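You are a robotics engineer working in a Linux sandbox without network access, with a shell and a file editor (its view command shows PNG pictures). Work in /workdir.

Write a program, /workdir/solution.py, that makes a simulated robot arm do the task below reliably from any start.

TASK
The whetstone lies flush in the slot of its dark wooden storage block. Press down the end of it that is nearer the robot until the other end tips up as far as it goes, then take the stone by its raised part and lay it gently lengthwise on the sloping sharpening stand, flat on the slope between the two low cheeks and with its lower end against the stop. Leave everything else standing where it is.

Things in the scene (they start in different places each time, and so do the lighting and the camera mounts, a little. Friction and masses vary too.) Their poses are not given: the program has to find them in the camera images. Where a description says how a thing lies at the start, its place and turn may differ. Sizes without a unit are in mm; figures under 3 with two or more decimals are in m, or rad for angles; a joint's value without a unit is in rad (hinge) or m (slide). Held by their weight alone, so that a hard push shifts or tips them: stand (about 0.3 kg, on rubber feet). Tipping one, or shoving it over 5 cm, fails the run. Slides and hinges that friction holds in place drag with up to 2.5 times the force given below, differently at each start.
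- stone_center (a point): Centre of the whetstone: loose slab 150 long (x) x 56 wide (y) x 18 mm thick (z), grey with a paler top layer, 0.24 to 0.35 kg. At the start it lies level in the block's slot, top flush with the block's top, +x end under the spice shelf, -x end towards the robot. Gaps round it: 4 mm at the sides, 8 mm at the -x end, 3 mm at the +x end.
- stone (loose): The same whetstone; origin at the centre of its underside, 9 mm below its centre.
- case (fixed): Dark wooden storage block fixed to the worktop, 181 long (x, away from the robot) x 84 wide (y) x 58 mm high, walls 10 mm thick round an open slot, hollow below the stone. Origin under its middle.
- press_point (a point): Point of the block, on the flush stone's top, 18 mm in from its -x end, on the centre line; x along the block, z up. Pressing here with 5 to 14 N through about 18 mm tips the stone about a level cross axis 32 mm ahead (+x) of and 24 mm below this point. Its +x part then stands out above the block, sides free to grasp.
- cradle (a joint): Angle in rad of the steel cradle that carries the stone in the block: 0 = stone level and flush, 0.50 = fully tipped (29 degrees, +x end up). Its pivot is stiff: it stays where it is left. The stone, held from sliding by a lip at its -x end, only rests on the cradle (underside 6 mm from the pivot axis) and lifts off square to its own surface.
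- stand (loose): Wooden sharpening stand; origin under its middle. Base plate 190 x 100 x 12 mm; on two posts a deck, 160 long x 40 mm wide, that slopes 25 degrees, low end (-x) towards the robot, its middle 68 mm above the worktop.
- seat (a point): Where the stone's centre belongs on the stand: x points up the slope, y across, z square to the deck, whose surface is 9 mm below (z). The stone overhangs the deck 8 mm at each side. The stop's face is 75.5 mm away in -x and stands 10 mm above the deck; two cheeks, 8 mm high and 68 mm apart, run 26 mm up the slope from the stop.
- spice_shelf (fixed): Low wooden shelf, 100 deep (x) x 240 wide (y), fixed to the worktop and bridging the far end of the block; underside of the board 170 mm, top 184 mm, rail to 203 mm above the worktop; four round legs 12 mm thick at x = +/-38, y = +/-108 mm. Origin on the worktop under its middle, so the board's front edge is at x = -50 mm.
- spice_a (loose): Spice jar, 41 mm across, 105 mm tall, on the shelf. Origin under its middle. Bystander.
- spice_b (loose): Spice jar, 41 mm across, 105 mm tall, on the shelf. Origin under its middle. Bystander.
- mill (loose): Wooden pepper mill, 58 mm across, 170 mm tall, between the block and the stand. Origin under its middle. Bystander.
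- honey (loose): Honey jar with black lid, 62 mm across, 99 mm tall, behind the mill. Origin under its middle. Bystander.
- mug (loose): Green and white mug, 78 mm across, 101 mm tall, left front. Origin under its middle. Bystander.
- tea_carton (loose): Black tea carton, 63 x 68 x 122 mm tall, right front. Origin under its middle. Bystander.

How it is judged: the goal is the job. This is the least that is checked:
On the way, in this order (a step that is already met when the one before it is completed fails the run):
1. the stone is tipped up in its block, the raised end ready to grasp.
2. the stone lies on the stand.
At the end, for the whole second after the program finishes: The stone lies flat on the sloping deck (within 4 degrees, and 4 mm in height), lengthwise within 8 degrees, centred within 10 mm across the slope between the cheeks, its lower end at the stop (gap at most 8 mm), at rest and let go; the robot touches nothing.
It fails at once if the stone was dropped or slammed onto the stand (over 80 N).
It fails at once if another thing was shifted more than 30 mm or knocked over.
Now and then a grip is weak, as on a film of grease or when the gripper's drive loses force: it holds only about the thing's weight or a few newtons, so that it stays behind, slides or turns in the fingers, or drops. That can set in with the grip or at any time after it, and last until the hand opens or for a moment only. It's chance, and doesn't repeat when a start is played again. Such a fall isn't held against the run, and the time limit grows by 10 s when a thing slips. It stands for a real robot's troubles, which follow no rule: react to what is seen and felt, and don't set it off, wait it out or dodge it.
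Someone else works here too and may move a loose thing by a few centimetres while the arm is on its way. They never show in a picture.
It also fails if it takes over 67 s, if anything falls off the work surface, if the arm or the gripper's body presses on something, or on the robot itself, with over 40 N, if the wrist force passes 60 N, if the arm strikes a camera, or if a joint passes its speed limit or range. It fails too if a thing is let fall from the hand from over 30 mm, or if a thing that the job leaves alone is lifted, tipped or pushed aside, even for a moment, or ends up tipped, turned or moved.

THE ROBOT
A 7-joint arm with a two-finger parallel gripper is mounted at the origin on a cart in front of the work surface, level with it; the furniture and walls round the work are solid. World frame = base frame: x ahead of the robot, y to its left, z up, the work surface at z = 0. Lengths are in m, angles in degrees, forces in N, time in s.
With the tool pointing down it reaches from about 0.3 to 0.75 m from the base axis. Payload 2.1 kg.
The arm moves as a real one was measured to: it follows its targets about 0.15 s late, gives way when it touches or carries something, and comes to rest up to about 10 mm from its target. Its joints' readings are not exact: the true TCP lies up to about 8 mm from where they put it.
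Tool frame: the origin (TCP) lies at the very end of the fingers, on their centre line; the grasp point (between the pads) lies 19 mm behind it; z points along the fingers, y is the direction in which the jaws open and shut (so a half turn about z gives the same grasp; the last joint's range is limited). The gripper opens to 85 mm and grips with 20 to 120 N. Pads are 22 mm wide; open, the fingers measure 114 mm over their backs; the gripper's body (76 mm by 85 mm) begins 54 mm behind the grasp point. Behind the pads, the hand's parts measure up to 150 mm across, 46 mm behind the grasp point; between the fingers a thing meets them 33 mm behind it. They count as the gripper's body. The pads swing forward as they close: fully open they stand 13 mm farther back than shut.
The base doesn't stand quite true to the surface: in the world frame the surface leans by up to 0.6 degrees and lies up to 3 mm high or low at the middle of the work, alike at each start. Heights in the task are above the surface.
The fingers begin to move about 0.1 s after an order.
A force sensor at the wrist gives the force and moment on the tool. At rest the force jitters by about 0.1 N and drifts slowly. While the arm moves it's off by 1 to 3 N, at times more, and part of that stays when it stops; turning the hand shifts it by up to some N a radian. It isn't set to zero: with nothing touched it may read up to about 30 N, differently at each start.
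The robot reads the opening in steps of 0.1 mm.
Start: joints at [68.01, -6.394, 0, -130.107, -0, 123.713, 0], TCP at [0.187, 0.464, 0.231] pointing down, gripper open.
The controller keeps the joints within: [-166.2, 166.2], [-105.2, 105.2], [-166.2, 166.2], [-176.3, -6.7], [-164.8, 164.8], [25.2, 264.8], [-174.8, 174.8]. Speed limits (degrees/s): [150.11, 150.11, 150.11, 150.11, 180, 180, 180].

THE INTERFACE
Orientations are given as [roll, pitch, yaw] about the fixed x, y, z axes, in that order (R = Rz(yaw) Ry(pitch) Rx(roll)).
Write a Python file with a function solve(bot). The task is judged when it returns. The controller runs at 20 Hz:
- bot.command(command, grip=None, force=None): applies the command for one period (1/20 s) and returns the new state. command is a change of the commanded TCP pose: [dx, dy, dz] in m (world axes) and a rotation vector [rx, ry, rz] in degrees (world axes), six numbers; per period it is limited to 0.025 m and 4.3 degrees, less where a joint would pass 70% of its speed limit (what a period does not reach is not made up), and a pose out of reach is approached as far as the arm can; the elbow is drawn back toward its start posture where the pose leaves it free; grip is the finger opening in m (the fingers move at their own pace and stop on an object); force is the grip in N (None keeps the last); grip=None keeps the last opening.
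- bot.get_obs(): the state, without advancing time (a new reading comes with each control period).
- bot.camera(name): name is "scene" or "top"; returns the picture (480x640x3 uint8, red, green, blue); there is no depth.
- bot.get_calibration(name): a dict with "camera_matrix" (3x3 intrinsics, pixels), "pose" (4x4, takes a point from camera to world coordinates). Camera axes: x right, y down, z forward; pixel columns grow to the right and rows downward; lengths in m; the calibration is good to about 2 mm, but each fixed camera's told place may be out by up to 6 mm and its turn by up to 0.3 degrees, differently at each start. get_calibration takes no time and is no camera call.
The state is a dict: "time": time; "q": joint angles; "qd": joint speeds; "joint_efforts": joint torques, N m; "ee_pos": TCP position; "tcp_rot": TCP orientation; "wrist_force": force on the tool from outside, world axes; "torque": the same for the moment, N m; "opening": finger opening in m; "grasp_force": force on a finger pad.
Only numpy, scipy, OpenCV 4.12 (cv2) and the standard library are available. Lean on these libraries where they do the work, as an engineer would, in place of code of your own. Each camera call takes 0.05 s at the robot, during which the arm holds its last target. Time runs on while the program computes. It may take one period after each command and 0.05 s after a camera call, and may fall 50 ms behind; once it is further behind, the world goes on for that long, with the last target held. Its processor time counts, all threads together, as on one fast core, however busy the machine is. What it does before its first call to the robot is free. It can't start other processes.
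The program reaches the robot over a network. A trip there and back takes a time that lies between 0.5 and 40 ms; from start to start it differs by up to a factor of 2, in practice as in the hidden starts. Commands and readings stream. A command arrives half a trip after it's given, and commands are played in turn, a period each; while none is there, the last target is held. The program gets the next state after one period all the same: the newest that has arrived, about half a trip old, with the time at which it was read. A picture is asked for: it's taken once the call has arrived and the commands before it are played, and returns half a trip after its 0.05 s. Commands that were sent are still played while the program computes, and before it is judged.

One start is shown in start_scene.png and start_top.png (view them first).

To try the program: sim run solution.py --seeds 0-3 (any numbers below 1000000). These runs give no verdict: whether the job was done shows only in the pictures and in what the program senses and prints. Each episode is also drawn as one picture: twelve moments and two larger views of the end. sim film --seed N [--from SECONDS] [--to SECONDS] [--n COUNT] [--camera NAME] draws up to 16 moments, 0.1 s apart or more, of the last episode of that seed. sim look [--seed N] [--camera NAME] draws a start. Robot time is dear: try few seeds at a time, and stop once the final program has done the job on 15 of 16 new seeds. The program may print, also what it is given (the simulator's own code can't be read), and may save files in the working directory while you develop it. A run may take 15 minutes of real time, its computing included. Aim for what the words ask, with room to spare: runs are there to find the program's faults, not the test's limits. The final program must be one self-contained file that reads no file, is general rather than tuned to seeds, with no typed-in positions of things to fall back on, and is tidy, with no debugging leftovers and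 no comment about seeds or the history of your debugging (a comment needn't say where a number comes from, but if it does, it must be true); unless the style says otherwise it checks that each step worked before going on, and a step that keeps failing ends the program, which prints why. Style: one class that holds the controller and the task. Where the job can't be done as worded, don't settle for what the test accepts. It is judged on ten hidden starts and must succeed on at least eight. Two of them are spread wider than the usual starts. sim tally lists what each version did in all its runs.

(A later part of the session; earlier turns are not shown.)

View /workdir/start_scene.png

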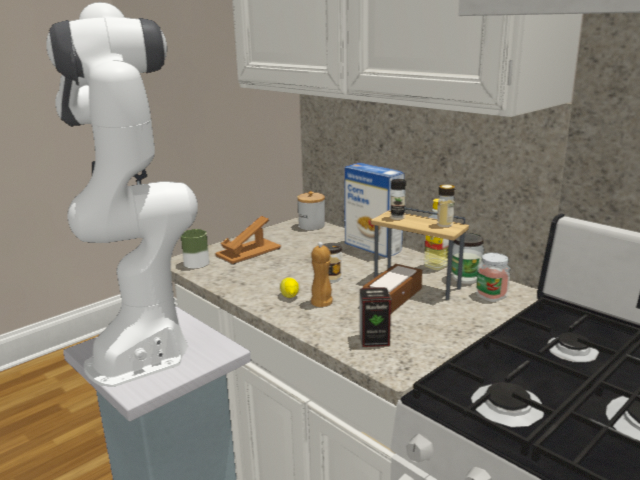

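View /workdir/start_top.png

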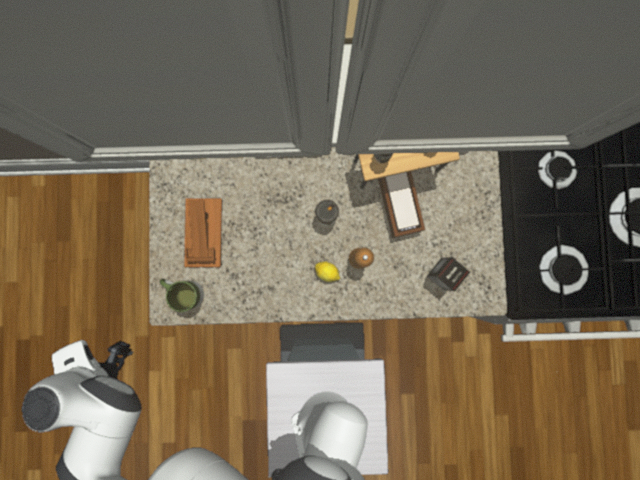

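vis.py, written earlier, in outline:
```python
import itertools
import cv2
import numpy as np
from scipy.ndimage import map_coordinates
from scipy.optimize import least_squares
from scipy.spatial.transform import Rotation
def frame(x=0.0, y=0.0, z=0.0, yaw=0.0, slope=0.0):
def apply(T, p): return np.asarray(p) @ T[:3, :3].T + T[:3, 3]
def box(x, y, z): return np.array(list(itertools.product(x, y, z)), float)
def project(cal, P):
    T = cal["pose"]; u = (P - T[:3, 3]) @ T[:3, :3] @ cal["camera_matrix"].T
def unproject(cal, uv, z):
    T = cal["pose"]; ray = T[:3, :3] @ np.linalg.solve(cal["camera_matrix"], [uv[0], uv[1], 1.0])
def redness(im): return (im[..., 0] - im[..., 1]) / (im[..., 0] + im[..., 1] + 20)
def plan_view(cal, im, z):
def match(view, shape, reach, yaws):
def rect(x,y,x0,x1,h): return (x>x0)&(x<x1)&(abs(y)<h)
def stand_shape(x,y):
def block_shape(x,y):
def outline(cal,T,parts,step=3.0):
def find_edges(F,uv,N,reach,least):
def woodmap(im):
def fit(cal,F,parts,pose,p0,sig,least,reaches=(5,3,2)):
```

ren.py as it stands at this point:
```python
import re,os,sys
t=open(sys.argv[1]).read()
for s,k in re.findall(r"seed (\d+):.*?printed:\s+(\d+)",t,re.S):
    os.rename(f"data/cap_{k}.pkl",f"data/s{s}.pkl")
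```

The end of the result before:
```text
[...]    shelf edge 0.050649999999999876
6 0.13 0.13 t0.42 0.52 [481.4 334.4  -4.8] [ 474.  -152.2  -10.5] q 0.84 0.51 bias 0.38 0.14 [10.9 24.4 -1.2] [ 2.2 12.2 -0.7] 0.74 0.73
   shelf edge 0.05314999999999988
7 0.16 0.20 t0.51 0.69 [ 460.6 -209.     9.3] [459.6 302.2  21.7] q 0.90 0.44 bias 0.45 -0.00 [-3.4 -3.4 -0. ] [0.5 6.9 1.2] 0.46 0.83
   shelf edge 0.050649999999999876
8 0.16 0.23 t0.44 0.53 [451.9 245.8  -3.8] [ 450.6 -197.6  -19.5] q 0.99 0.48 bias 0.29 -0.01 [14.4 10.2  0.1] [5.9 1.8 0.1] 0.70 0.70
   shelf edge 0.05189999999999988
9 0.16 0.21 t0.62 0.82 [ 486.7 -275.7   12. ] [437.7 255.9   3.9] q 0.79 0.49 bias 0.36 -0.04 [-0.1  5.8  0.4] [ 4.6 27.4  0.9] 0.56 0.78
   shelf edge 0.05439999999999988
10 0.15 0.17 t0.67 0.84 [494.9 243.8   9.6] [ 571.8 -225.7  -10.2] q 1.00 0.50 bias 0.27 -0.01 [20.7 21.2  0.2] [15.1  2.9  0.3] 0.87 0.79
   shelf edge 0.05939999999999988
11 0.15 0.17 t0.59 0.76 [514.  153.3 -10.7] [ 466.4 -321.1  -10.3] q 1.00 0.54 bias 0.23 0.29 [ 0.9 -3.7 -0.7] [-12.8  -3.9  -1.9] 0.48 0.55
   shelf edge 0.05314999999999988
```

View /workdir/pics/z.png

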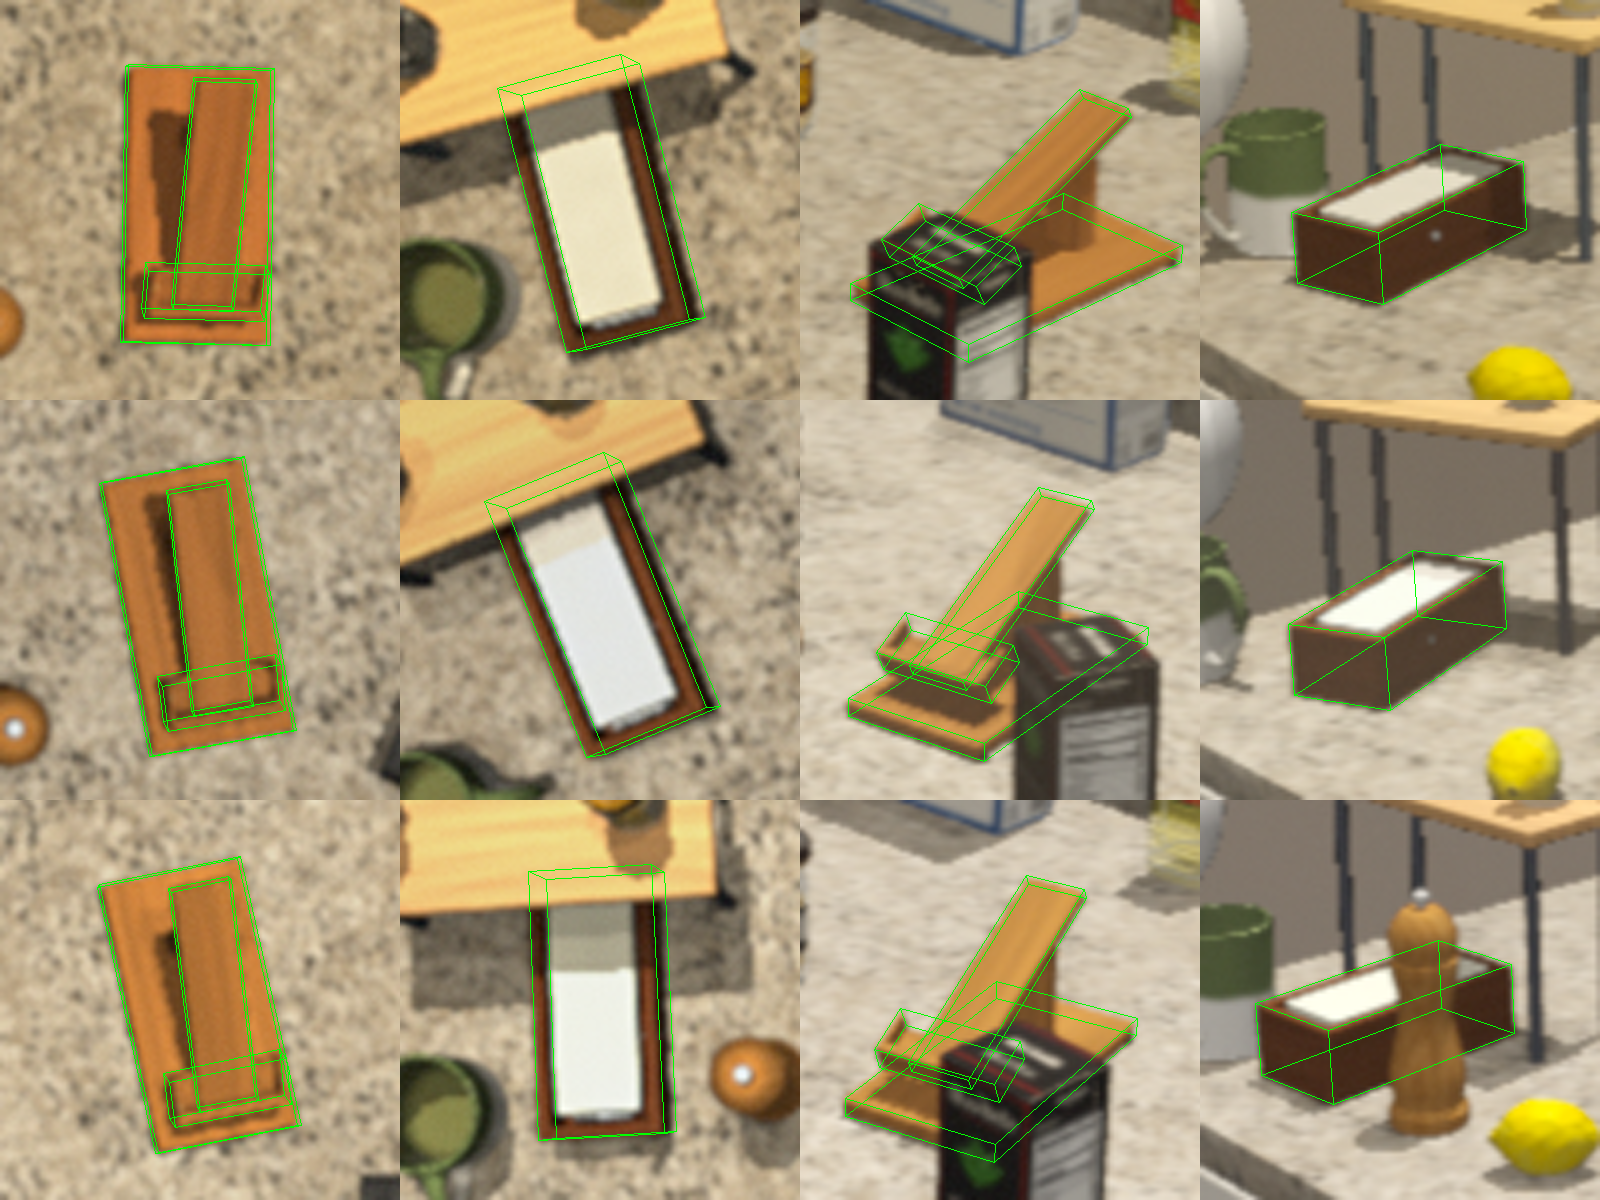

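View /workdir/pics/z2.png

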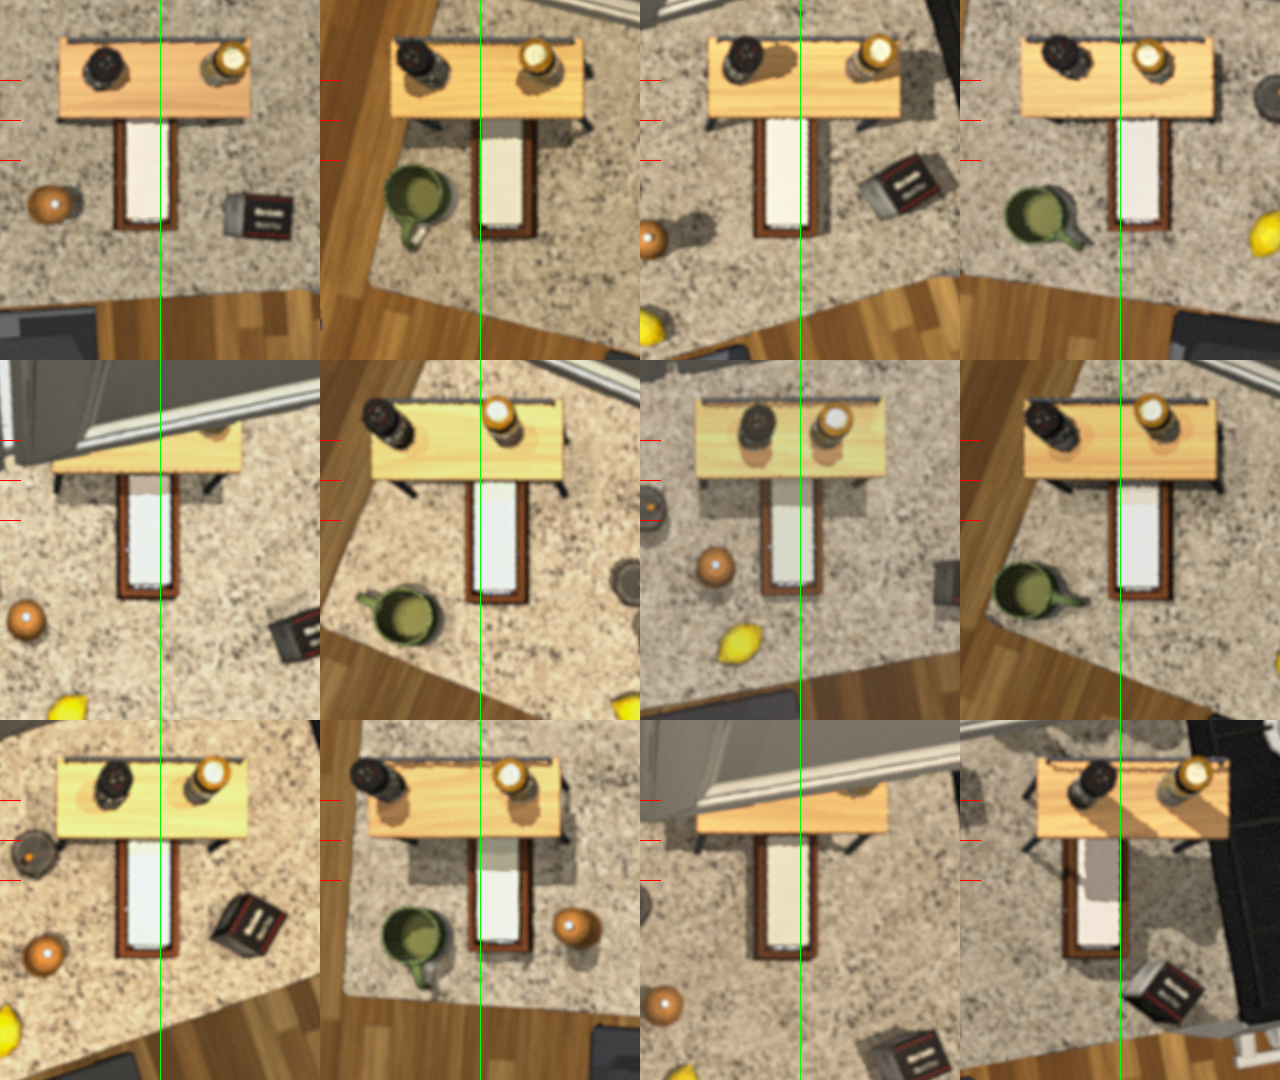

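```bash
cd /workdir; mkdir -p logs; cat > rec.txt <<'E'


# ---- development recorder ----
import pickle as _pk, traceback as _tb
class _Rec:
    def __init__(s,b): s.b=b; s.log=[]; s.pics=[]; s.notes=[]
    def command(s,c,grip=None,force=None):
        o=s.b.command(c,grip=grip,force=force); s.log.append((np.array(c),grip,force,o)); return o
    def get_obs(s): return s.b.get_obs()
    def camera(s,n):
        im=s.b.camera(n); s.pics.append((n,s.b.get_obs(),im)); return im
    def get_calibration(s,n): return s.b.get_calibration(n)
_solve=solve
def solve(bot):
    r=_Rec(bot)
    try: _solve(r)
    except Exception: print(_tb.format_exc())
    cal={n:bot.get_calibration(n) for n in("top","scene")}
    k="%05d"%(abs(cal["top"]["pose"][0,3])*1e8%1e5); print("KEY",k)
    _pk.dump(dict(log=r.log,pics=r.pics,cal=cal,notes=r.notes),open("/workdir/logs/k%s.pkl"%k,"wb"))
E
cat > run.sh <<'E'
#!/bin/bash
# usage: run.sh prog seeds
cat $1 rec.txt > dev.py; sim run dev.py --seeds $2 | tee last.log
python3 - <<'P'
import re,os
for b in re.split(r"(?m)^(?=seed \d+:)",open("last.log").read()):
    m=re.match(r"seed (\d+):",b);k=re.search(r"KEY (\d+)",b)
    if m and k: os.rename(f"logs/k{k[1]}.pkl",f"logs/s{m[1]}.pkl")
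P
E
chmod +x run.sh
cat vis.py > e1.py; cat >> e1.py <<'E'
DOWN=np.diag([1.,-1,-1,1])
def solve(bot):
    cal=bot.get_calibration("top");im=bot.camera("top").astype(np.float32);bot.camera("scene")
    R=redness(im);yaws=np.radians(np.arange(-48,49,6))
    vs,ps=match(plan_view(cal,R,.012),stand_shape,.135,yaws)
    vb,pb=match(plan_view(cal,R,.058),block_shape,.135,yaws)
    pose=lambda p:frame(p[0],p[1],0,p[2]);sig=np.array([.02,.02,.2])
    ps=fit(cal,woodmap(im),STAND,pose,ps,sig,10)[0]
    pb=fit(cal,im[...,2],[box((-.0725,.0775),(-.028,.028),(.058,.058))],pose,pb,sig,30)[0]
    print(ps,pb);B=pose(pb);S=pose(ps)
    st={"o":bot.get_obs()}
    def meas():
        T=np.eye(4);T[:3,3]=st["o"]["ee_pos"];T[:3,:3]=Rotation.from_euler("xyz",st["o"]["tcp_rot"],degrees=True).as_matrix();return T
    st["ref"]=meas()
    def step(d=np.zeros(3),r=np.zeros(3),**k): st["o"]=bot.command(np.r_[d,r],**k)
    def hold(n,**k):
        for _ in range(n): step(**k)
    def move(T,t,**k):
        A=st["ref"];d=T[:3,3]-A[:3,3];r=Rotation.from_matrix(T[:3,:3]@A[:3,:3].T).as_rotvec(degrees=True)
        s=np.linspace(0,1,int(t*20)+1);s=np.diff(10*s**3-15*s**4+6*s**5)
        for a in s: step(d*a,r*a,**k)
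        st["ref"]=T.copy()
    def fix(n=2):
        for _ in range(n):
            hold(8);e=st["ref"][:3,3]-meas()[:3,3];r=Rotation.from_matrix(st["ref"][:3,:3]@meas()[:3,:3].T).as_rotvec(degrees=True)
            print("t %.1f err"%st["o"]["time"],np.round(e*1e3,1),np.round(r,2))
            for _ in range(3): step(e/3,r/3)
        hold(8);st["ref"]=meas()
    def loc(): return np.round(apply(np.linalg.inv(B),st["o"]["ee_pos"])*1e3,1)
    def touch(v,lim,dist):
        f0=st["o"]["wrist_force"].copy();v=np.array(v);n=int(dist/np.linalg.norm(v)*20)
        for i in range(n):
            step(B[:3,:3]@v/20)
            if -(st["o"]["wrist_force"]-f0)@(B[:3,:3]@v)/np.linalg.norm(v)>lim: break
        print("t %.1f touch"%st["o"]["time"],loc(),np.round(B[:3,:3].T@(st["o"]["wrist_force"]-f0),1),i,n)
        return i*B[:3,:3]@v/20
    def back(d,n=5):
        for _ in range(n): step(B[:3,:3]@np.array(d)/n)
    def snap(): bot.camera("top");bot.camera("scene")
    H=meas();H[2,3]=.28;move(H,.7,grip=0,force=60)
    move(B@frame(-.075,0,.28,np.pi/2)@DOWN,3.5)
    move(B@frame(-.058,0,.085,np.pi/2)@DOWN,1.6);fix();snap()
    touch([0,0,-.015],3,.05);hold(5)
    touch([-.006,0,-.010],25,.014);hold(5);print(loc());back([0,0,.005]);hold(6);print(loc())
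    touch([-.012,0,0],5,.03);hold(4);back([.010,0,0]);hold(4)
    touch([-.003,0,-.010],28,.035);hold(6);print(loc());snap()
    back([0,0,.01]);hold(6)
    touch([0,.015,0],5,.04);hold(4);back([0,-.02,0]);hold(4)
    touch([0,-.015,0],5,.04);hold(4);back([0,.02,0]);hold(4)
    st["ref"]=meas()
    move(B@frame(-.06,0,.14,np.pi/2)@DOWN,1);snap()
    ST=B@frame(-.0225,0,.034,0,.5)@frame(.025,0,.015)
    move(ST@frame(.045,0,.06)@DOWN,2.2,grip=.08);fix(1)
    move(ST@frame(.045,0,-.008)@DOWN,1.2);fix();snap()
    hold(20,grip=0,force=100);snap()
    T=st["ref"].copy();T[2,3]+=.055;move(T,1.3);hold(6);snap()
    T=T.copy();T[:3,3]-=B[:3,0]*.06;move(T,1);T=T.copy();T[2,3]=.30;move(T,1.3);hold(6);snap()
    G=S@SEAT@frame(.045+.01,0,-.008)@DOWN
    T=G.copy();T[2,3]=.30;move(T,3);hold(6);snap()
    T=G.copy();T[2,3]+=.03;move(T,1.6);fix();snap()
    touch([0,0,-.012],5,.045);hold(6);snap()
    touch(B[:3,:3].T@(S@SEAT)[:3,0]*-.01,6,.016);hold(6);snap()
    hold(14,grip=.08);st["ref"]=meas();move(st["ref"]@frame(0,0,-.1),1.2);hold(5);snap()
E
./run.sh e1.py 4
```

```text
seed 4: ran (48.92 s, 0.33 s of it while the program computed)
  peaks (forces smoothed over 0.04 s; joint_speed as a share of its limit): {'wrist_N': 36.24, 'joint_speed': 0.37}
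  printed:
    [ 0.5760556   0.18491029 -0.17192226] [ 0.56792574 -0.20132464 -0.21392507]
    t 6.6 err [ 5.1 -2.1  1. ] [-0.   -1.19  0.43]
    t 7.1 err [-0.8 -0.7  0.7] [-0.31  0.08  0.34]
    t 9.8 touch [-57.4   1.5  61.6] [-1.7  0.   5.6] 39 66
    t 11.3 touch [-60.2   1.5  55.6] [1.7 0.5 2.2] 23 24
    [-60.2   1.5  55.2]
    [-60.2   1.4  55.2]
    t 13.2 touch [-60.4   1.5  55.2] [ 5.2  0.4 -1.9] 21 50
    t 16.8 touch [-60.7   1.6  54.5] [-4.2  1.8 30.7] 58 67
    [-60.7   1.5  54.4]
    t 18.4 touch [-60.6   1.8  54.7] [-0.3 -5.2 -0. ] 12 53
    t 19.6 touch [-60.7   0.7  54.7] [ 0.5  5.4 -0.3] 11 53
    t 24.0 err [13.7 -4.1 24.5] [-1.64 -0.95 -1.9 ]
    t 26.2 err [ 8.1 -0.8 -2.7] [ 0.26 -0.8   0.12]
    t 26.7 err [1.8 0.2 0.4] [ 0.1  -0.22  0.03]
    t 38.5 err [-2.   7.1  1.3] [1.18 0.36 0.49]
    t 39.0 err [-2.5 -0.2 -0.2] [0.06 0.57 0.9 ]
    t 42.8 touch [-25.4 380.9  93.7] [-2.  -1.   5.3] 61 75
    t 44.8 touch [-29.3 381.8  91.7] [ 5.1 -0.1  2.2] 31 32
    KEY 58774
seed 4 drawn, picture: /workdir/pics/film_13_4.png
1 run
```

View /workdir/pics/film_13_4.png

```bash
cd /workdir; python3 -c "import matplotlib; print(matplotlib.__version__)"; cat > lg.py <<'E'
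import pickle,numpy as np,sys
from vis import *
np.set_printoptions(precision=1,suppress=True,linewidth=200)
d=pickle.load(open(f"logs/s{sys.argv[1]}.pkl","rb"));t0,t1,k=float(sys.argv[2]),float(sys.argv[3]),int(sys.argv[4])
yaw=float(sys.argv[5]) if len(sys.argv)>5 else 0
R=frame(yaw=yaw)[:3,:3]
L=d["log"];c=np.cumsum([l[0][:3] for l in L],0)+L[0][3]["ee_pos"]
for i,l in enumerate(L):
    o=l[3]
    if t0<=o["time"]<=t1 and i%k==0: print("%.2f"%o["time"],o["ee_pos"]@R*1e3,(c[i]-o["ee_pos"])@R*1e3,(o["wrist_force"]-L[0][3]["wrist_force"])@R,np.round((o["torque"]-L[0][3]["torque"])@R*100),o["tcp_rot"],"%.1f %.0f"%(o["opening"]*1e3,o["grasp_force"]))
E
python3 lg.py 4 0 22 3 -0.214
```

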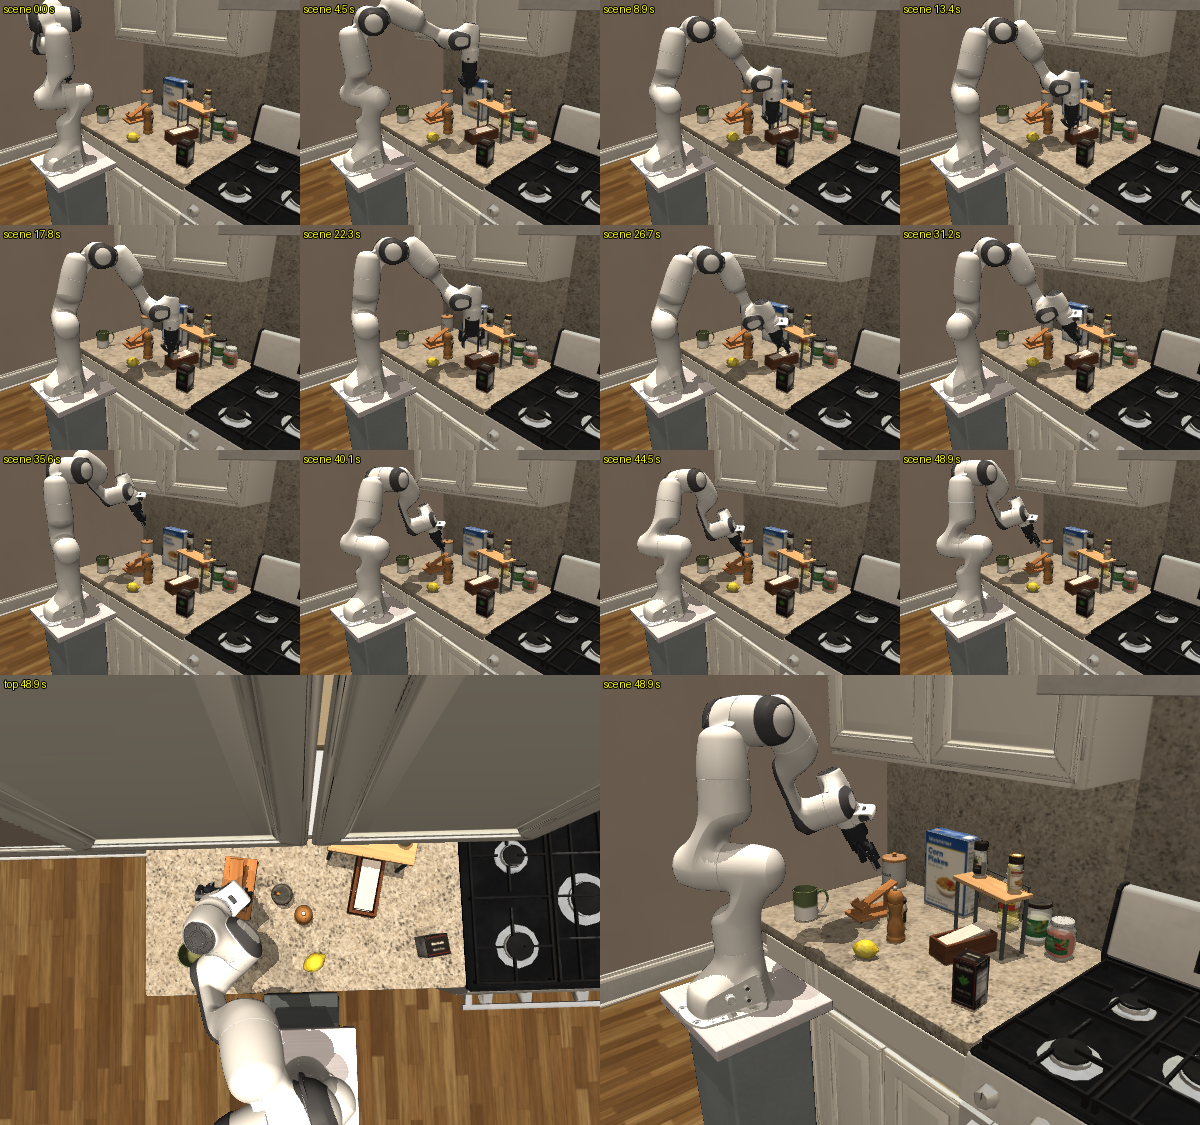

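```text
0.43 [ 84.4 492.5 231.2] [0.  0.  0.2] [0. 0. 0.] [0. 0. 0.] [180.   0.  68.] 85.4 0
0.58 [ 84.4 492.5 231.2] [0. 0. 7.] [ 0.1 -0.  -0. ] [ 2. -1.  1.] [180.   0.  68.] 75.4 0
0.73 [ 84.7 494.2 233.2] [-0.3 -1.8 22.4] [-0.  -0.5 -0.9] [-3. -1.  0.] [-180.    -0.2   68. ] 54.1 0
0.88 [ 85.4 498.3 246.8] [-1.  -5.9 26.1] [ 0.2  0.8 -1. ] [ 2. -0. -0.] [180.   -0.7  68. ] 30.9 0
1.03 [ 85.5 498.8 268. ] [-1.1 -6.4 11.9] [0.3 0.5 0.6] [-0. -1.  0.] [-180.   -1.   68.] 7.2 0
1.18 [ 85.2 496.9 279.1] [-0.7 -4.6  0.9] [-0.   0.1  1. ] [-2. -1.  1.] [180.  -1.  68.] 0.0 0
1.33 [ 85.  495.7 279.1] [ 0.8 -5.1  0.9] [ 0.2  0.1 -0.1] [-0. -1.  2.] [-180.    -0.8   68. ] 0.0 0
1.48 [ 85.3 495.  278.9] [ 4.6 -9.7  1.1] [-0.   0.2 -0.5] [0. 2. 1.] [-180.    -0.7   68. ] 0.0 0
1.63 [ 88.6 492.6 277.5] [  9.1 -17.4   2.5] [-0.6  0.2  0.1] [3. 2. 1.] [-179.9   -0.4   67.6] 0.0 0
1.78 [ 96.7 485.3 275.6] [ 13.1 -25.8   4.3] [ 0.2  0.4 -0.3] [6. 1. 0.] [-179.8    0.    67.5] 0.0 0
1.93 [109.3 471.  275.7] [ 17.3 -33.2   4.2] [ 0.4  0.1 -0. ] [ 5.  0. -0.] [-179.6    0.3   67.5] 0.0 0
2.08 [126.6 449.8 276.7] [ 21.2 -39.6   3.3] [-0.1  0.6  0.7] [6. 0. 0.] [-179.5    0.4   67.7] 0.0 0
2.23 [149.  422.  277.2] [ 24.3 -44.9   2.8] [-0.3  0.7 -0.2] [ 6. -0.  0.] [-179.4    0.6   68. ] 0.0 0
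2.38 [175.7 388.6 277.4] [ 26.8 -49.3   2.6] [ 0.5  0.1 -0.8] [ 5. -0.  0.] [-179.4    0.7   68.4] 0.0 0
2.53 [205.8 350.  277.7] [ 28.7 -52.2   2.3] [-1.   0.3  0.2] [ 4. -1.  1.] [-179.4    0.7   68.8] 0.0 0
2.68 [238.4 307.2 278.1] [ 30.1 -53.6   1.9] [-0.1  0.7  1. ] [ 2. -2. -0.] [-179.3    0.5   69.4] 0.0 0
2.83 [272.3 261.7 278.5] [ 31.2 -53.5   1.4] [0.8 0.9 0.1] [-0. -3.  0.] [-179.3    0.2   70. ] 0.0 0
2.98 [306.7 215.  278.9] [ 31.9 -52.3   1. ] [-0.5  1.5 -0.3] [-3. -2.  1.] [-179.5   -0.2   70.8] 0.0 0
3.13 [338.3 167.4 277.5] [ 34.4 -48.9   2.4] [0.3 1.5 0.5] [-4. -6.  0.] [-179.6   -0.5   71.6] 0.0 0
3.28 [366.4 121.9 279.6] [ 38.3 -44.9   0.3] [1.1 0.3 0.7] [-7. -3.  1.] [-179.7   -1.1   72.5] 0.0 0
3.43 [393.3  79.8 282.7] [ 40.5 -40.6  -2.7] [ 1.6 -0.6  0.2] [-8.  1.  2.] [-179.8   -1.6   73.3] 0.0 0
3.58 [421.7  41.  283.1] [ 37.6 -34.9  -3.1] [0.7 0.8 0.8] [-7. -1.  1.] [179.7  -1.3  74.2] 0.0 0
3.73 [447.8   6.3 282.2] [ 32.8 -27.7  -2.2] [ 1.3 -0.1  0.7] [-7. -1.  2.] [179.4  -0.4  75.1] 0.0 0
3.88 [469.4 -20.9 281.9] [ 28.  -22.4  -1.9] [-0.5 -0.5 -0.9] [-6. -2.  1.] [179.5  -0.1  75.8] 0.0 0
4.03 [486.7 -42.1 281.8] [ 22.8 -16.8  -1.8] [ 0.5 -0.8 -1.2] [-6. -3.  1.] [179.7   0.1  76.3] 0.0 0
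4.18 [500.  -57.9 281.3] [ 17.3 -11.2  -1.3] [ 0.6 -1.3 -0. ] [-4. -2.  1.] [179.9   0.2  76.7] 0.0 0
4.33 [509.5 -69.  280.3] [11.8 -5.3 -0.4] [ 0.5 -0.3 -0.5] [-6. -3.  0.] [-179.9    0.3   76.9] 0.0 0
4.48 [515.3 -74.2 279.9] [ 7.3 -1.8  0.1] [ 0.3 -0.1 -0.4] [-4. -2.  2.] [-179.9    0.4   77.1] 0.0 0
4.63 [517.8 -75.6 279.6] [ 4.9 -0.5  0.3] [0.5 0.1 0. ] [-2. -3.  1.] [-179.9    0.5   77.3] 0.0 0
4.78 [518.3 -75.7 279.6] [ 4.7 -0.4 -2.7] [0.1 0.  0.1] [-2. -0.  1.] [-179.8    0.5   77.3] 0.0 0
4.93 [518.1 -75.8 278.6] [  5.9  -0.3 -12.9] [-0.   0.1  0.5] [-1. -0.  1.] [-179.7    0.5   77.3] 0.0 0
5.08 [517.5 -75.9 270.7] [  8.3  -0.3 -25.9] [0.1 1.1 1. ] [-2. -3.  2.] [-179.2    0.5   77.3] 0.0 0
5.23 [518.6 -75.7 250.4] [  9.7  -0.5 -34.4] [ 0.7 -0.  -0.3] [-2. -4.  1.] [-178.8    0.6   77.3] 0.0 0
5.38 [520.4 -75.6 220.6] [ 10.9  -0.6 -38.2] [-0.5 -0.3  0.2] [-1. -5.  0.] [-178.6    0.6   77.3] 0.0 0
5.53 [522.6 -75.5 186.6] [ 11.5  -0.7 -37.6] [ 0.3  0.1 -1. ] [-1. -5.  2.] [-178.5    0.7   77.4] 0.0 0
5.68 [525.2 -75.4 152.7] [ 11.5  -0.7 -32.6] [0.7 0.  0.4] [-2. -4.  1.] [-178.4    0.7   77.4] 0.0 0
5.83 [527.9 -75.7 122.7] [ 10.5  -0.5 -23.4] [ 0.1 -0.8 -0.4] [-1. -5.  1.] [-178.4    0.8   77.4] 0.0 0
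5.98 [530.7 -76.1 100.4] [  8.8  -0.1 -12.3] [ 0.6 -0.6 -0.7] [-1. -5.  1.] [-178.4    0.8   77.4] 0.0 0
6.13 [532.2 -76.3  87.8] [ 7.5  0.2 -2.8] [ 0.3  0.  -1. ] [-1. -4.  1.] [-178.5    0.8   77.4] 0.0 0
6.28 [533.3 -76.1  84.8] [ 6.4 -0.   0.1] [-0.2 -0.2  0.4] [-1. -2.  1.] [-178.7    0.7   77.4] 0.0 0
6.43 [534.  -75.8  84.4] [ 5.8 -0.3  0.6] [ 0.  -0.3 -0. ] [-2. -4.  2.] [-178.8    0.5   77.3] 0.0 0
6.58 [534.3 -75.2  84. ] [ 5.4 -1.   1. ] [ 0.  -0.1  0.1] [-2. -3.  1.] [-178.8    0.3   77.3] 0.0 0
6.73 [535.1 -74.7  83.8] [10.  -2.4  2.2] [-0.1  0.4 -0.1] [-3. -1.  1.] [-179.     0.1   77.3] 0.0 0
6.88 [539.  -75.6  84.6] [ 6.2 -1.5  1.4] [0.4 0.2 0.1] [-3. -4.  1.] [-179.7   -0.    77.4] 0.0 0
7.03 [540.1 -75.8  84.6] [ 5.  -1.3  1.4] [ 0.1 -0.2 -0. ] [-5. -1.  1.] [-180.    -0.2   77.4] 0.0 0
7.18 [540.5 -75.   84.3] [ 4.5 -2.4  2. ] [ 0.3 -0.1 -0. ] [-4. -0.  0.] [180.   -0.4  77.4] 0.0 0
7.33 [540.7 -74.4  84. ] [ 3.8 -3.5  2.6] [ 0.4 -0.   0.1] [-3. -0.  2.] [179.9  -0.5  77.4] 0.0 0
7.48 [540.9 -74.6  83.9] [ 3.6 -3.4  2.8] [ 0.1 -0.2  0.1] [-4. -0.  1.] [179.9  -0.5  77.6] 0.0 0
7.63 [541.  -74.6  83.8] [ 3.5 -3.3  2.9] [ 0.1 -0.  -0.2] [-4. -0.  2.] [179.9  -0.5  77.7] 0.0 0
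7.92 [541.1 -74.8  83.6] [ 3.4 -3.2  1.6] [ 0.2  0.  -0.1] [-5. -0.  2.] [179.9  -0.6  77.9] 0.0 0
8.07 [541.1 -74.6  83.4] [ 3.4 -3.4 -0.5] [ 0.2 -0.1 -0.2] [-4. -1.  2.] [179.9  -0.6  78. ] 0.0 0
8.22 [541.1 -74.4  83.2] [ 3.5 -3.6 -2.5] [ 0.2  0.  -0.1] [-3. -1.  2.] [179.9  -0.7  78.1] 0.0 0
8.37 [540.9 -74.4  82.8] [ 3.6 -3.6 -4.4] [ 0.2  0.1 -0. ] [-6. -1.  1.] [179.9  -0.7  78.1] 0.0 0
8.52 [540.4 -74.3  81.3] [ 4.2 -3.7 -5.1] [-0.2 -0.2 -0. ] [-5.  0.  1.] [179.9  -0.7  78.2] 0.0 0
8.67 [540.1 -74.3  78.8] [ 4.4 -3.7 -4.9] [ 0.5 -0.   0.1] [-5. -1.  2.] [179.9  -0.7  78.3] 0.0 0
8.82 [540.2 -74.3  76.3] [ 4.3 -3.6 -4.7] [ 0.2 -0.   0. ] [-6. -1.  1.] [179.9  -0.7  78.3] 0.0 0
8.97 [540.3 -74.4  74.1] [ 4.2 -3.6 -4.7] [0.7 0.  0.1] [-5. -1.  1.] [179.9  -0.7  78.4] 0.0 0
9.12 [540.3 -74.5  71.9] [ 4.2 -3.5 -4.8] [ 0.4 -0.4  0.4] [-5. -1.  1.] [179.9  -0.7  78.5] 0.0 0
9.27 [540.3 -74.5  69.7] [ 4.3 -3.4 -4.8] [ 0.5 -0.2  0.1] [-5.  0.  1.] [180.   -0.7  78.5] 0.0 0
9.42 [540.2 -74.5  67.4] [ 4.3 -3.4 -4.8] [ 0.2  0.1 -0. ] [-4.  1.  1.] [180.   -0.7  78.6] 0.0 0
9.57 [540.2 -74.6  65.2] [ 4.3 -3.4 -4.8] [ 0.2 -0.3  0.3] [-7. -1.  2.] [180.   -0.7  78.6] 0.0 0
9.72 [540.2 -74.6  62.9] [ 4.3 -3.3 -4.7] [ 0.3 -0.1  0.3] [-5. -1.  2.] [180.   -0.7  78.7] 0.0 0
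9.87 [540.4 -74.7  61.6] [ 4.2 -3.3 -4.9] [-1.   0.   4.7] [ 5. 33.  1.] [179.9  -0.7  78.8] -0.0 2
10.02 [540.3 -74.7  61.6] [ 4.2 -3.2 -4.9] [-1.4  0.1  6. ] [ 3. 49.  2.] [179.9  -0.7  78.8] -0.0 3
10.17 [540.3 -74.7  61.5] [ 3.6 -3.2 -5.8] [-1.6  0.2  6.2] [ 4. 51.  2.] [179.9  -0.7  78.9] -0.0 3
10.32 [540.2 -74.7  61.4] [ 2.8 -3.2 -7.2] [-1.4  0.2  6. ] [ 5. 48.  1.] [179.9  -0.8  78.9] -0.0 3
10.47 [540.  -74.7  60.9] [ 2.2 -3.2 -8.3] [-0.9  0.1  6. ] [ 5. 32.  2.] [179.9  -0.8  78.9] -0.0 3
10.62 [539.5 -74.7  60. ] [ 1.8 -3.2 -8.8] [-0.6  0.3  5.8] [ 5. 18.  2.] [179.8  -0.7  78.9] -0.0 3
10.77 [539.  -74.7  59. ] [ 1.4 -3.2 -9.3] [0.  0.  5.3] [5. 5. 1.] [179.7  -0.7  78.9] -0.0 3
10.92 [538.4 -74.6  57.9] [ 1.  -3.3 -9.7] [0.2 0.4 5.2] [ 6. -2.  2.] [179.6  -0.7  78.9] -0.0 3
11.07 [537.8 -74.7  56.4] [ 0.8 -3.3 -9.7] [0.5 0.5 5.5] [  6. -10.   1.] [179.5  -0.7  78.9] -0.0 3
11.22 [537.6 -74.7  55.7] [  0.   -3.3 -10.5] [-0.   0.4  7.9] [14.  7.  0.] [179.5  -0.7  78.9] -0.0 4
11.37 [537.5 -74.6  55.3] [ -0.2  -3.3 -10.6] [-0.2  0.6  9.1] [17.  5. -1.] [179.4  -0.7  78.9] -0.0 5
11.52 [537.6 -74.6  55.2] [ -0.2  -3.3 -10.5] [-0.2  0.6  9.5] [19. 13. -1.] [179.4  -0.7  78.9] -0.0 5
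11.67 [537.5 -74.7  55.2] [-0.2 -3.3 -7.5] [-0.3  0.7  9.8] [19. 13. -1.] [179.4  -0.7  78.9] -0.0 5
11.82 [537.6 -74.7  55.2] [-0.3 -3.3 -5.5] [-0.3  0.6  9.7] [21. 15. -2.] [179.4  -0.7  78.9] -0.0 5
11.97 [537.5 -74.7  55.2] [-0.2 -3.3 -5.5] [-0.3  0.5  9.3] [18. 15. -1.] [179.4  -0.7  78.9] -0.0 5
12.12 [537.6 -74.7  55.2] [-0.8 -3.3 -5.5] [-0.2  0.7  9.3] [20. 14. -2.] [179.4  -0.7  78.9] -0.0 5
12.27 [537.6 -74.7  55.2] [-2.6 -3.2 -5.5] [-0.2  0.8  9.3] [22. 13. -1.] [179.4  -0.7  78.9] -0.0 5
12.42 [537.5 -74.7  55.2] [-4.4 -3.2 -5.5] [-0.2  0.9  9.4] [28. 11. -1.] [179.4  -0.7  78.9] -0.0 5
12.57 [537.5 -74.7  55.2] [-6.2 -3.2 -5.5] [0.8 1.  9.2] [ 29. -15.  -2.] [179.4  -0.7  78.9] -0.0 5
12.72 [537.4 -74.7  55.2] [-7.9 -3.3 -5.5] [1.8 1.1 8.8] [ 30. -44.  -3.] [179.2  -0.7  78.8] -0.0 5
12.87 [537.4 -74.7  55.1] [-9.6 -3.3 -5.5] [3.  1.1 8.3] [ 31. -73.  -3.] [179.   -0.7  78.9] -0.0 5
13.02 [537.3 -74.7  55.1] [-11.4  -3.3  -5.5] [3.9 1.2 8. ] [  32. -101.   -5.] [178.8  -0.6  78.8] -0.0 5
13.17 [537.3 -74.7  55.2] [-13.2  -3.3  -5.5] [5.  1.2 7.4] [  33. -128.   -5.] [178.6  -0.6  78.8] -0.0 4
13.32 [537.3 -74.6  55.2] [-13.2  -3.3  -5.5] [5.7 1.3 7.4] [  32. -148.   -6.] [178.3  -0.6  78.8] -0.0 4
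13.47 [537.3 -74.6  55.2] [-9.2 -3.4 -5.5] [5.7 1.1 7.1] [  32. -145.   -5.] [178.3  -0.6  78.8] -0.0 4
13.62 [537.5 -74.6  55.3] [-3.3 -3.4 -5.6] [4.2 0.7 6.4] [  18. -105.   -3.] [178.2  -0.5  78.9] -0.0 4
13.77 [537.6 -74.7  55.4] [-3.5 -3.3 -5.7] [2.8 0.4 4.8] [ 12. -70.  -2.] [178.2  -0.5  78.9] -0.0 3
13.92 [537.6 -74.6  55.4] [-3.8 -3.3 -6.7] [2.9 0.5 5.1] [ 13. -71.  -3.] [178.2  -0.5  78.9] -0.0 3
14.07 [537.6 -74.6  55.4] [-4.2 -3.4 -8.2] [3.  0.6 5.1] [ 15. -71.  -2.] [178.2  -0.5  78.9] -0.0 3
14.22 [537.6 -74.6  55.4] [-4.7 -3.3 -9.7] [2.9 0.6 5.3] [ 17. -70.  -3.] [178.2  -0.5  78.9] -0.0 3
14.37 [537.6 -74.6  55.3] [ -5.1  -3.3 -11.1] [2.8 0.7 6.8] [ 20. -64.  -4.] [178.2  -0.5  78.9] -0.0 3
14.52 [537.5 -74.7  55.2] [ -5.5  -3.3 -12.6] [2.5 0.8 8.2] [ 23. -58.  -2.] [178.3  -0.5  78.9] -0.0 4
14.67 [537.5 -74.6  55.2] [ -5.9  -3.3 -14. ] [2.8 0.9 9.3] [ 24. -65.  -2.] [178.3  -0.5  78.9] -0.0 5
14.82 [537.4 -74.6  55.1] [ -6.3  -3.4 -15.5] [ 3.   0.9 10.5] [ 24. -71.  -3.] [178.3  -0.5  78.9] -0.0 5
14.97 [537.4 -74.6  55.1] [ -6.7  -3.3 -16.9] [ 3.1  0.9 11.9] [ 26. -75.  -3.] [178.3  -0.5  78.9] -0.0 6
15.12 [537.3 -74.7  55. ] [ -7.1  -3.3 -18.4] [ 3.1  1.  13. ] [ 28. -77.  -3.] [178.3  -0.5  78.9] -0.0 7
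15.27 [537.3 -74.7  55. ] [ -7.6  -3.3 -19.8] [ 2.4  1.1 15.7] [ 32. -56.  -2.] [178.3  -0.5  78.9] -0.0 8
15.42 [537.3 -74.6  54.9] [ -8.   -3.3 -21.2] [ 1.9  1.2 18.2] [ 37. -42.  -2.] [178.2  -0.5  78.8] -0.0 9
15.57 [537.3 -74.6  54.9] [ -8.4  -3.3 -22.7] [ 1.3  1.3 20.6] [ 43. -24.  -1.] [178.2  -0.5  78.8] -0.0 10
15.72 [537.2 -74.6  54.8] [ -8.8  -3.3 -24.1] [ 0.7  1.5 23.1] [48. -9. -2.] [178.2  -0.5  78.8] -0.0 12
15.87 [537.2 -74.6  54.8] [ -9.3  -3.3 -25.6] [ 0.2  1.6 25.4] [54.  7. -0.] [178.2  -0.5  78.8] -0.0 13
16.02 [537.2 -74.6  54.7] [ -9.7  -3.3 -27. ] [-0.4  1.7 27.6] [58. 24. -0.] [178.2  -0.5  78.8] -0.0 14
16.17 [537.2 -74.6  54.6] [-10.1  -3.4 -28.4] [-1.1  1.9 30.1] [64. 40.  0.] [178.2  -0.5  78.8] -0.0 15
16.32 [537.2 -74.6  54.6] [-10.5  -3.4 -29.9] [-1.1  1.9 31.3] [65. 43.  0.] [178.1  -0.5  78.8] -0.0 16
16.47 [537.1 -74.6  54.5] [-10.9  -3.4 -31.3] [-1.3  2.  32.9] [69. 44.  1.] [178.1  -0.5  78.8] -0.0 16
16.62 [537.1 -74.6  54.5] [-11.3  -3.4 -32.8] [-1.2  2.1 33.9] [72. 46.  1.] [178.   -0.5  78.8] -0.0 17
16.77 [537.  -74.6  54.5] [-11.8  -3.4 -34.3] [-1.2  2.3 35.5] [74. 49. -0.] [177.9  -0.5  78.8] -0.0 18
16.92 [537.  -74.6  54.4] [-11.7  -3.4 -34.2] [-1.4  2.2 36.3] [75. 49.  0.] [177.8  -0.5  78.8] -0.0 18
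17.07 [537.  -74.6  54.4] [-11.7  -3.4 -34.3] [-1.5  2.3 36.2] [75. 49.  1.] [177.8  -0.5  78.8] -0.0 18
17.35 [537.1 -74.6  54.5] [-11.8  -3.3 -28.3] [-0.9  2.2 33.9] [71. 34.  0.] [177.8  -0.5  78.8] -0.0 17
17.50 [537.2 -74.6  54.7] [-11.9  -3.4 -24.5] [ 0.7  1.9 27.9] [60. -6. -1.] [177.8  -0.5  78.8] -0.0 15
17.65 [537.2 -74.6  54.7] [-11.9  -3.4 -24.5] [ 1.   1.9 26.3] [ 57. -16.  -0.] [177.8  -0.5  78.8] -0.0 14
17.80 [537.1 -74.6  54.7] [-11.9  -2.6 -24.5] [ 1.   1.8 26.3] [ 58. -18.  -1.] [177.8  -0.5  78.8] -0.0 14
17.95 [537.2 -74.5  54.7] [-11.9  -0.4 -24.5] [ 1.   0.8 26.4] [ 30. -14.  -1.] [177.8  -0.4  78.8] -0.0 14
18.10 [537.2 -74.5  54.7] [-11.9   1.8 -24.5] [ 0.9 -0.7 26.4] [ -8. -13.  -0.] [177.8  -0.3  78.8] -0.0 14
18.25 [537.2 -74.4  54.7] [-11.9   3.9 -24.5] [ 0.8 -2.1 26.2] [-46. -12.  -2.] [177.8  -0.2  78.9] -0.0 14
18.40 [537.2 -74.3  54.7] [-11.9   6.1 -24.5] [ 0.8 -3.4 26.3] [-85. -10.  -2.] [177.8  -0.1  78.9] -0.0 14
18.55 [537.2 -74.3  54.7] [-11.9   6.1 -24.5] [ 0.8 -4.2 26.2] [-107.  -10.   -0.] [177.8  -0.   78.9] -0.0 13
18.70 [537.2 -74.3  54.7] [-11.9  -1.9 -24.5] [ 0.7 -4.2 26.2] [-106.  -10.   -1.] [177.8  -0.   78.9] -0.0 13
18.85 [537.1 -74.8  54.7] [-11.9 -13.4 -24.5] [ 1.9  4.8 26.1] [139. -42.   0.] [177.8  -0.   78.8] -0.0 13
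19.00 [537.1 -75.1  54.7] [-11.8 -13.1 -24.5] [ 2.6 10.1 26.1] [283. -61.  -1.] [177.8  -0.1  78.7] -0.0 13
19.15 [537.1 -75.1  54.7] [-11.8 -14.6 -24.5] [ 2.6  9.9 26.1] [279. -61.  -0.] [177.8  -0.1  78.7] -0.0 14
19.30 [537.1 -75.2  54.7] [-11.8 -16.7 -24.5] [ 2.9 11.6 25.9] [325. -68.  -1.] [177.8  -0.2  78.7] -0.0 14
19.45 [537.1 -75.3  54.7] [-11.8 -18.9 -24.5] [ 2.9 13.3 25.9] [373. -73.  -1.] [177.8  -0.2  78.7] -0.0 14
19.60 [537.1 -75.4  54.7] [-11.8 -21.1 -24.5] [ 3.1 14.6 25.9] [409. -76.   1.] [177.8  -0.2  78.6] -0.0 14
19.75 [537.1 -75.5  54.7] [-11.8 -21.7 -24.5] [ 3.2 16.1 25.5] [449. -79.   0.] [177.8  -0.3  78.5] -0.0 14
19.90 [537.1 -75.5  54.7] [-11.8 -17.7 -24.5] [ 3.2 16.1 25.6] [447. -79.  -0.] [177.8  -0.4  78.4] -0.0 13
20.05 [537.1 -75.2  54.7] [-11.8  -6.  -24.5] [ 2.4 10.  25.5] [279. -52.  -1.] [177.8  -0.4  78.5] -0.0 13
20.20 [537.2 -74.7  54.7] [-11.9  -2.5 -24.6] [ 1.3  2.2 25.6] [ 65. -23.  -1.] [177.8  -0.4  78.5] -0.0 13
20.35 [537.2 -74.7  54.7] [-11.9  -2.5 -24.4] [ 1.2  2.3 25.5] [ 68. -24.  -0.] [177.8  -0.4  78.5] -0.0 13
20.50 [537.2 -74.7  54.7] [-11.9  -2.6 -19.6] [ 1.3  2.3 25.5] [ 69. -23.  -0.] [177.8  -0.4  78.5] -0.0 13
20.65 [537.3 -74.8  55. ] [-11.9  -2.8  -4.7] [ 3.3  2.2 16.9] [ 63. -79.  -1.] [177.7  -0.4  78.5] -0.0 10
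20.80 [537.7 -74.8  55.5] [-12.1  -3.1  17.3] [4.6 1.3 0.6] [  35. -113.   -2.] [177.7  -0.4  78.5] -0.0 2
20.95 [537.8 -74.8  60.3] [-12.1  -3.5  35.1] [ 1.9 -0.1 -3.6] [ -3. -52.  -2.] [178.1  -0.4  78.5] -0.0 1
21.10 [536.3 -74.5  83.7] [-10.5  -4.   26.8] [-0.1 -0.1 -0. ] [-5.  1.  1.] [179.1  -0.5  78.5] 0.0 0
21.25 [533.8 -74.4 108.4] [-7.9 -4.2  6.9] [-0.2  0.1  1.6] [-4. -1.  1.] [179.5  -0.5  78.4] 0.0 0
21.53 [529.5 -74.2 115.1] [-3.7 -4.4  0.3] [ 0.2 -0.1 -0.2] [-4. -1.  2.] [-179.8   -0.5   78.3] 0.0 0
21.68 [529.4 -74.3 115.1] [-2.9 -4.3  0.3] [0.2 0.1 0.1] [-4. -0.  1.] [-179.8   -0.5   78.2] 18.4 0
21.83 [529.3 -75.  115.1] [-0.7 -3.6  0. ] [-0.   0.2 -0.1] [-2. -1.  2.] [-179.8   -0.5   77.6] 40.7 0
21.98 [529.  -77.2 115.1] [ 3.3 -1.4 -0.3] [0.  0.3 0.5] [-4. -2.  2.] [-179.8   -0.4   75.6] 62.9 0
Traceback (most recent call last):
  File "<string>", line 1, in <module>
    import matplotlib; print(matplotlib.__version__)
    ^^^^^^^^^^^^^^^^^
ModuleNotFoundError: No module named 'matplotlib'
```

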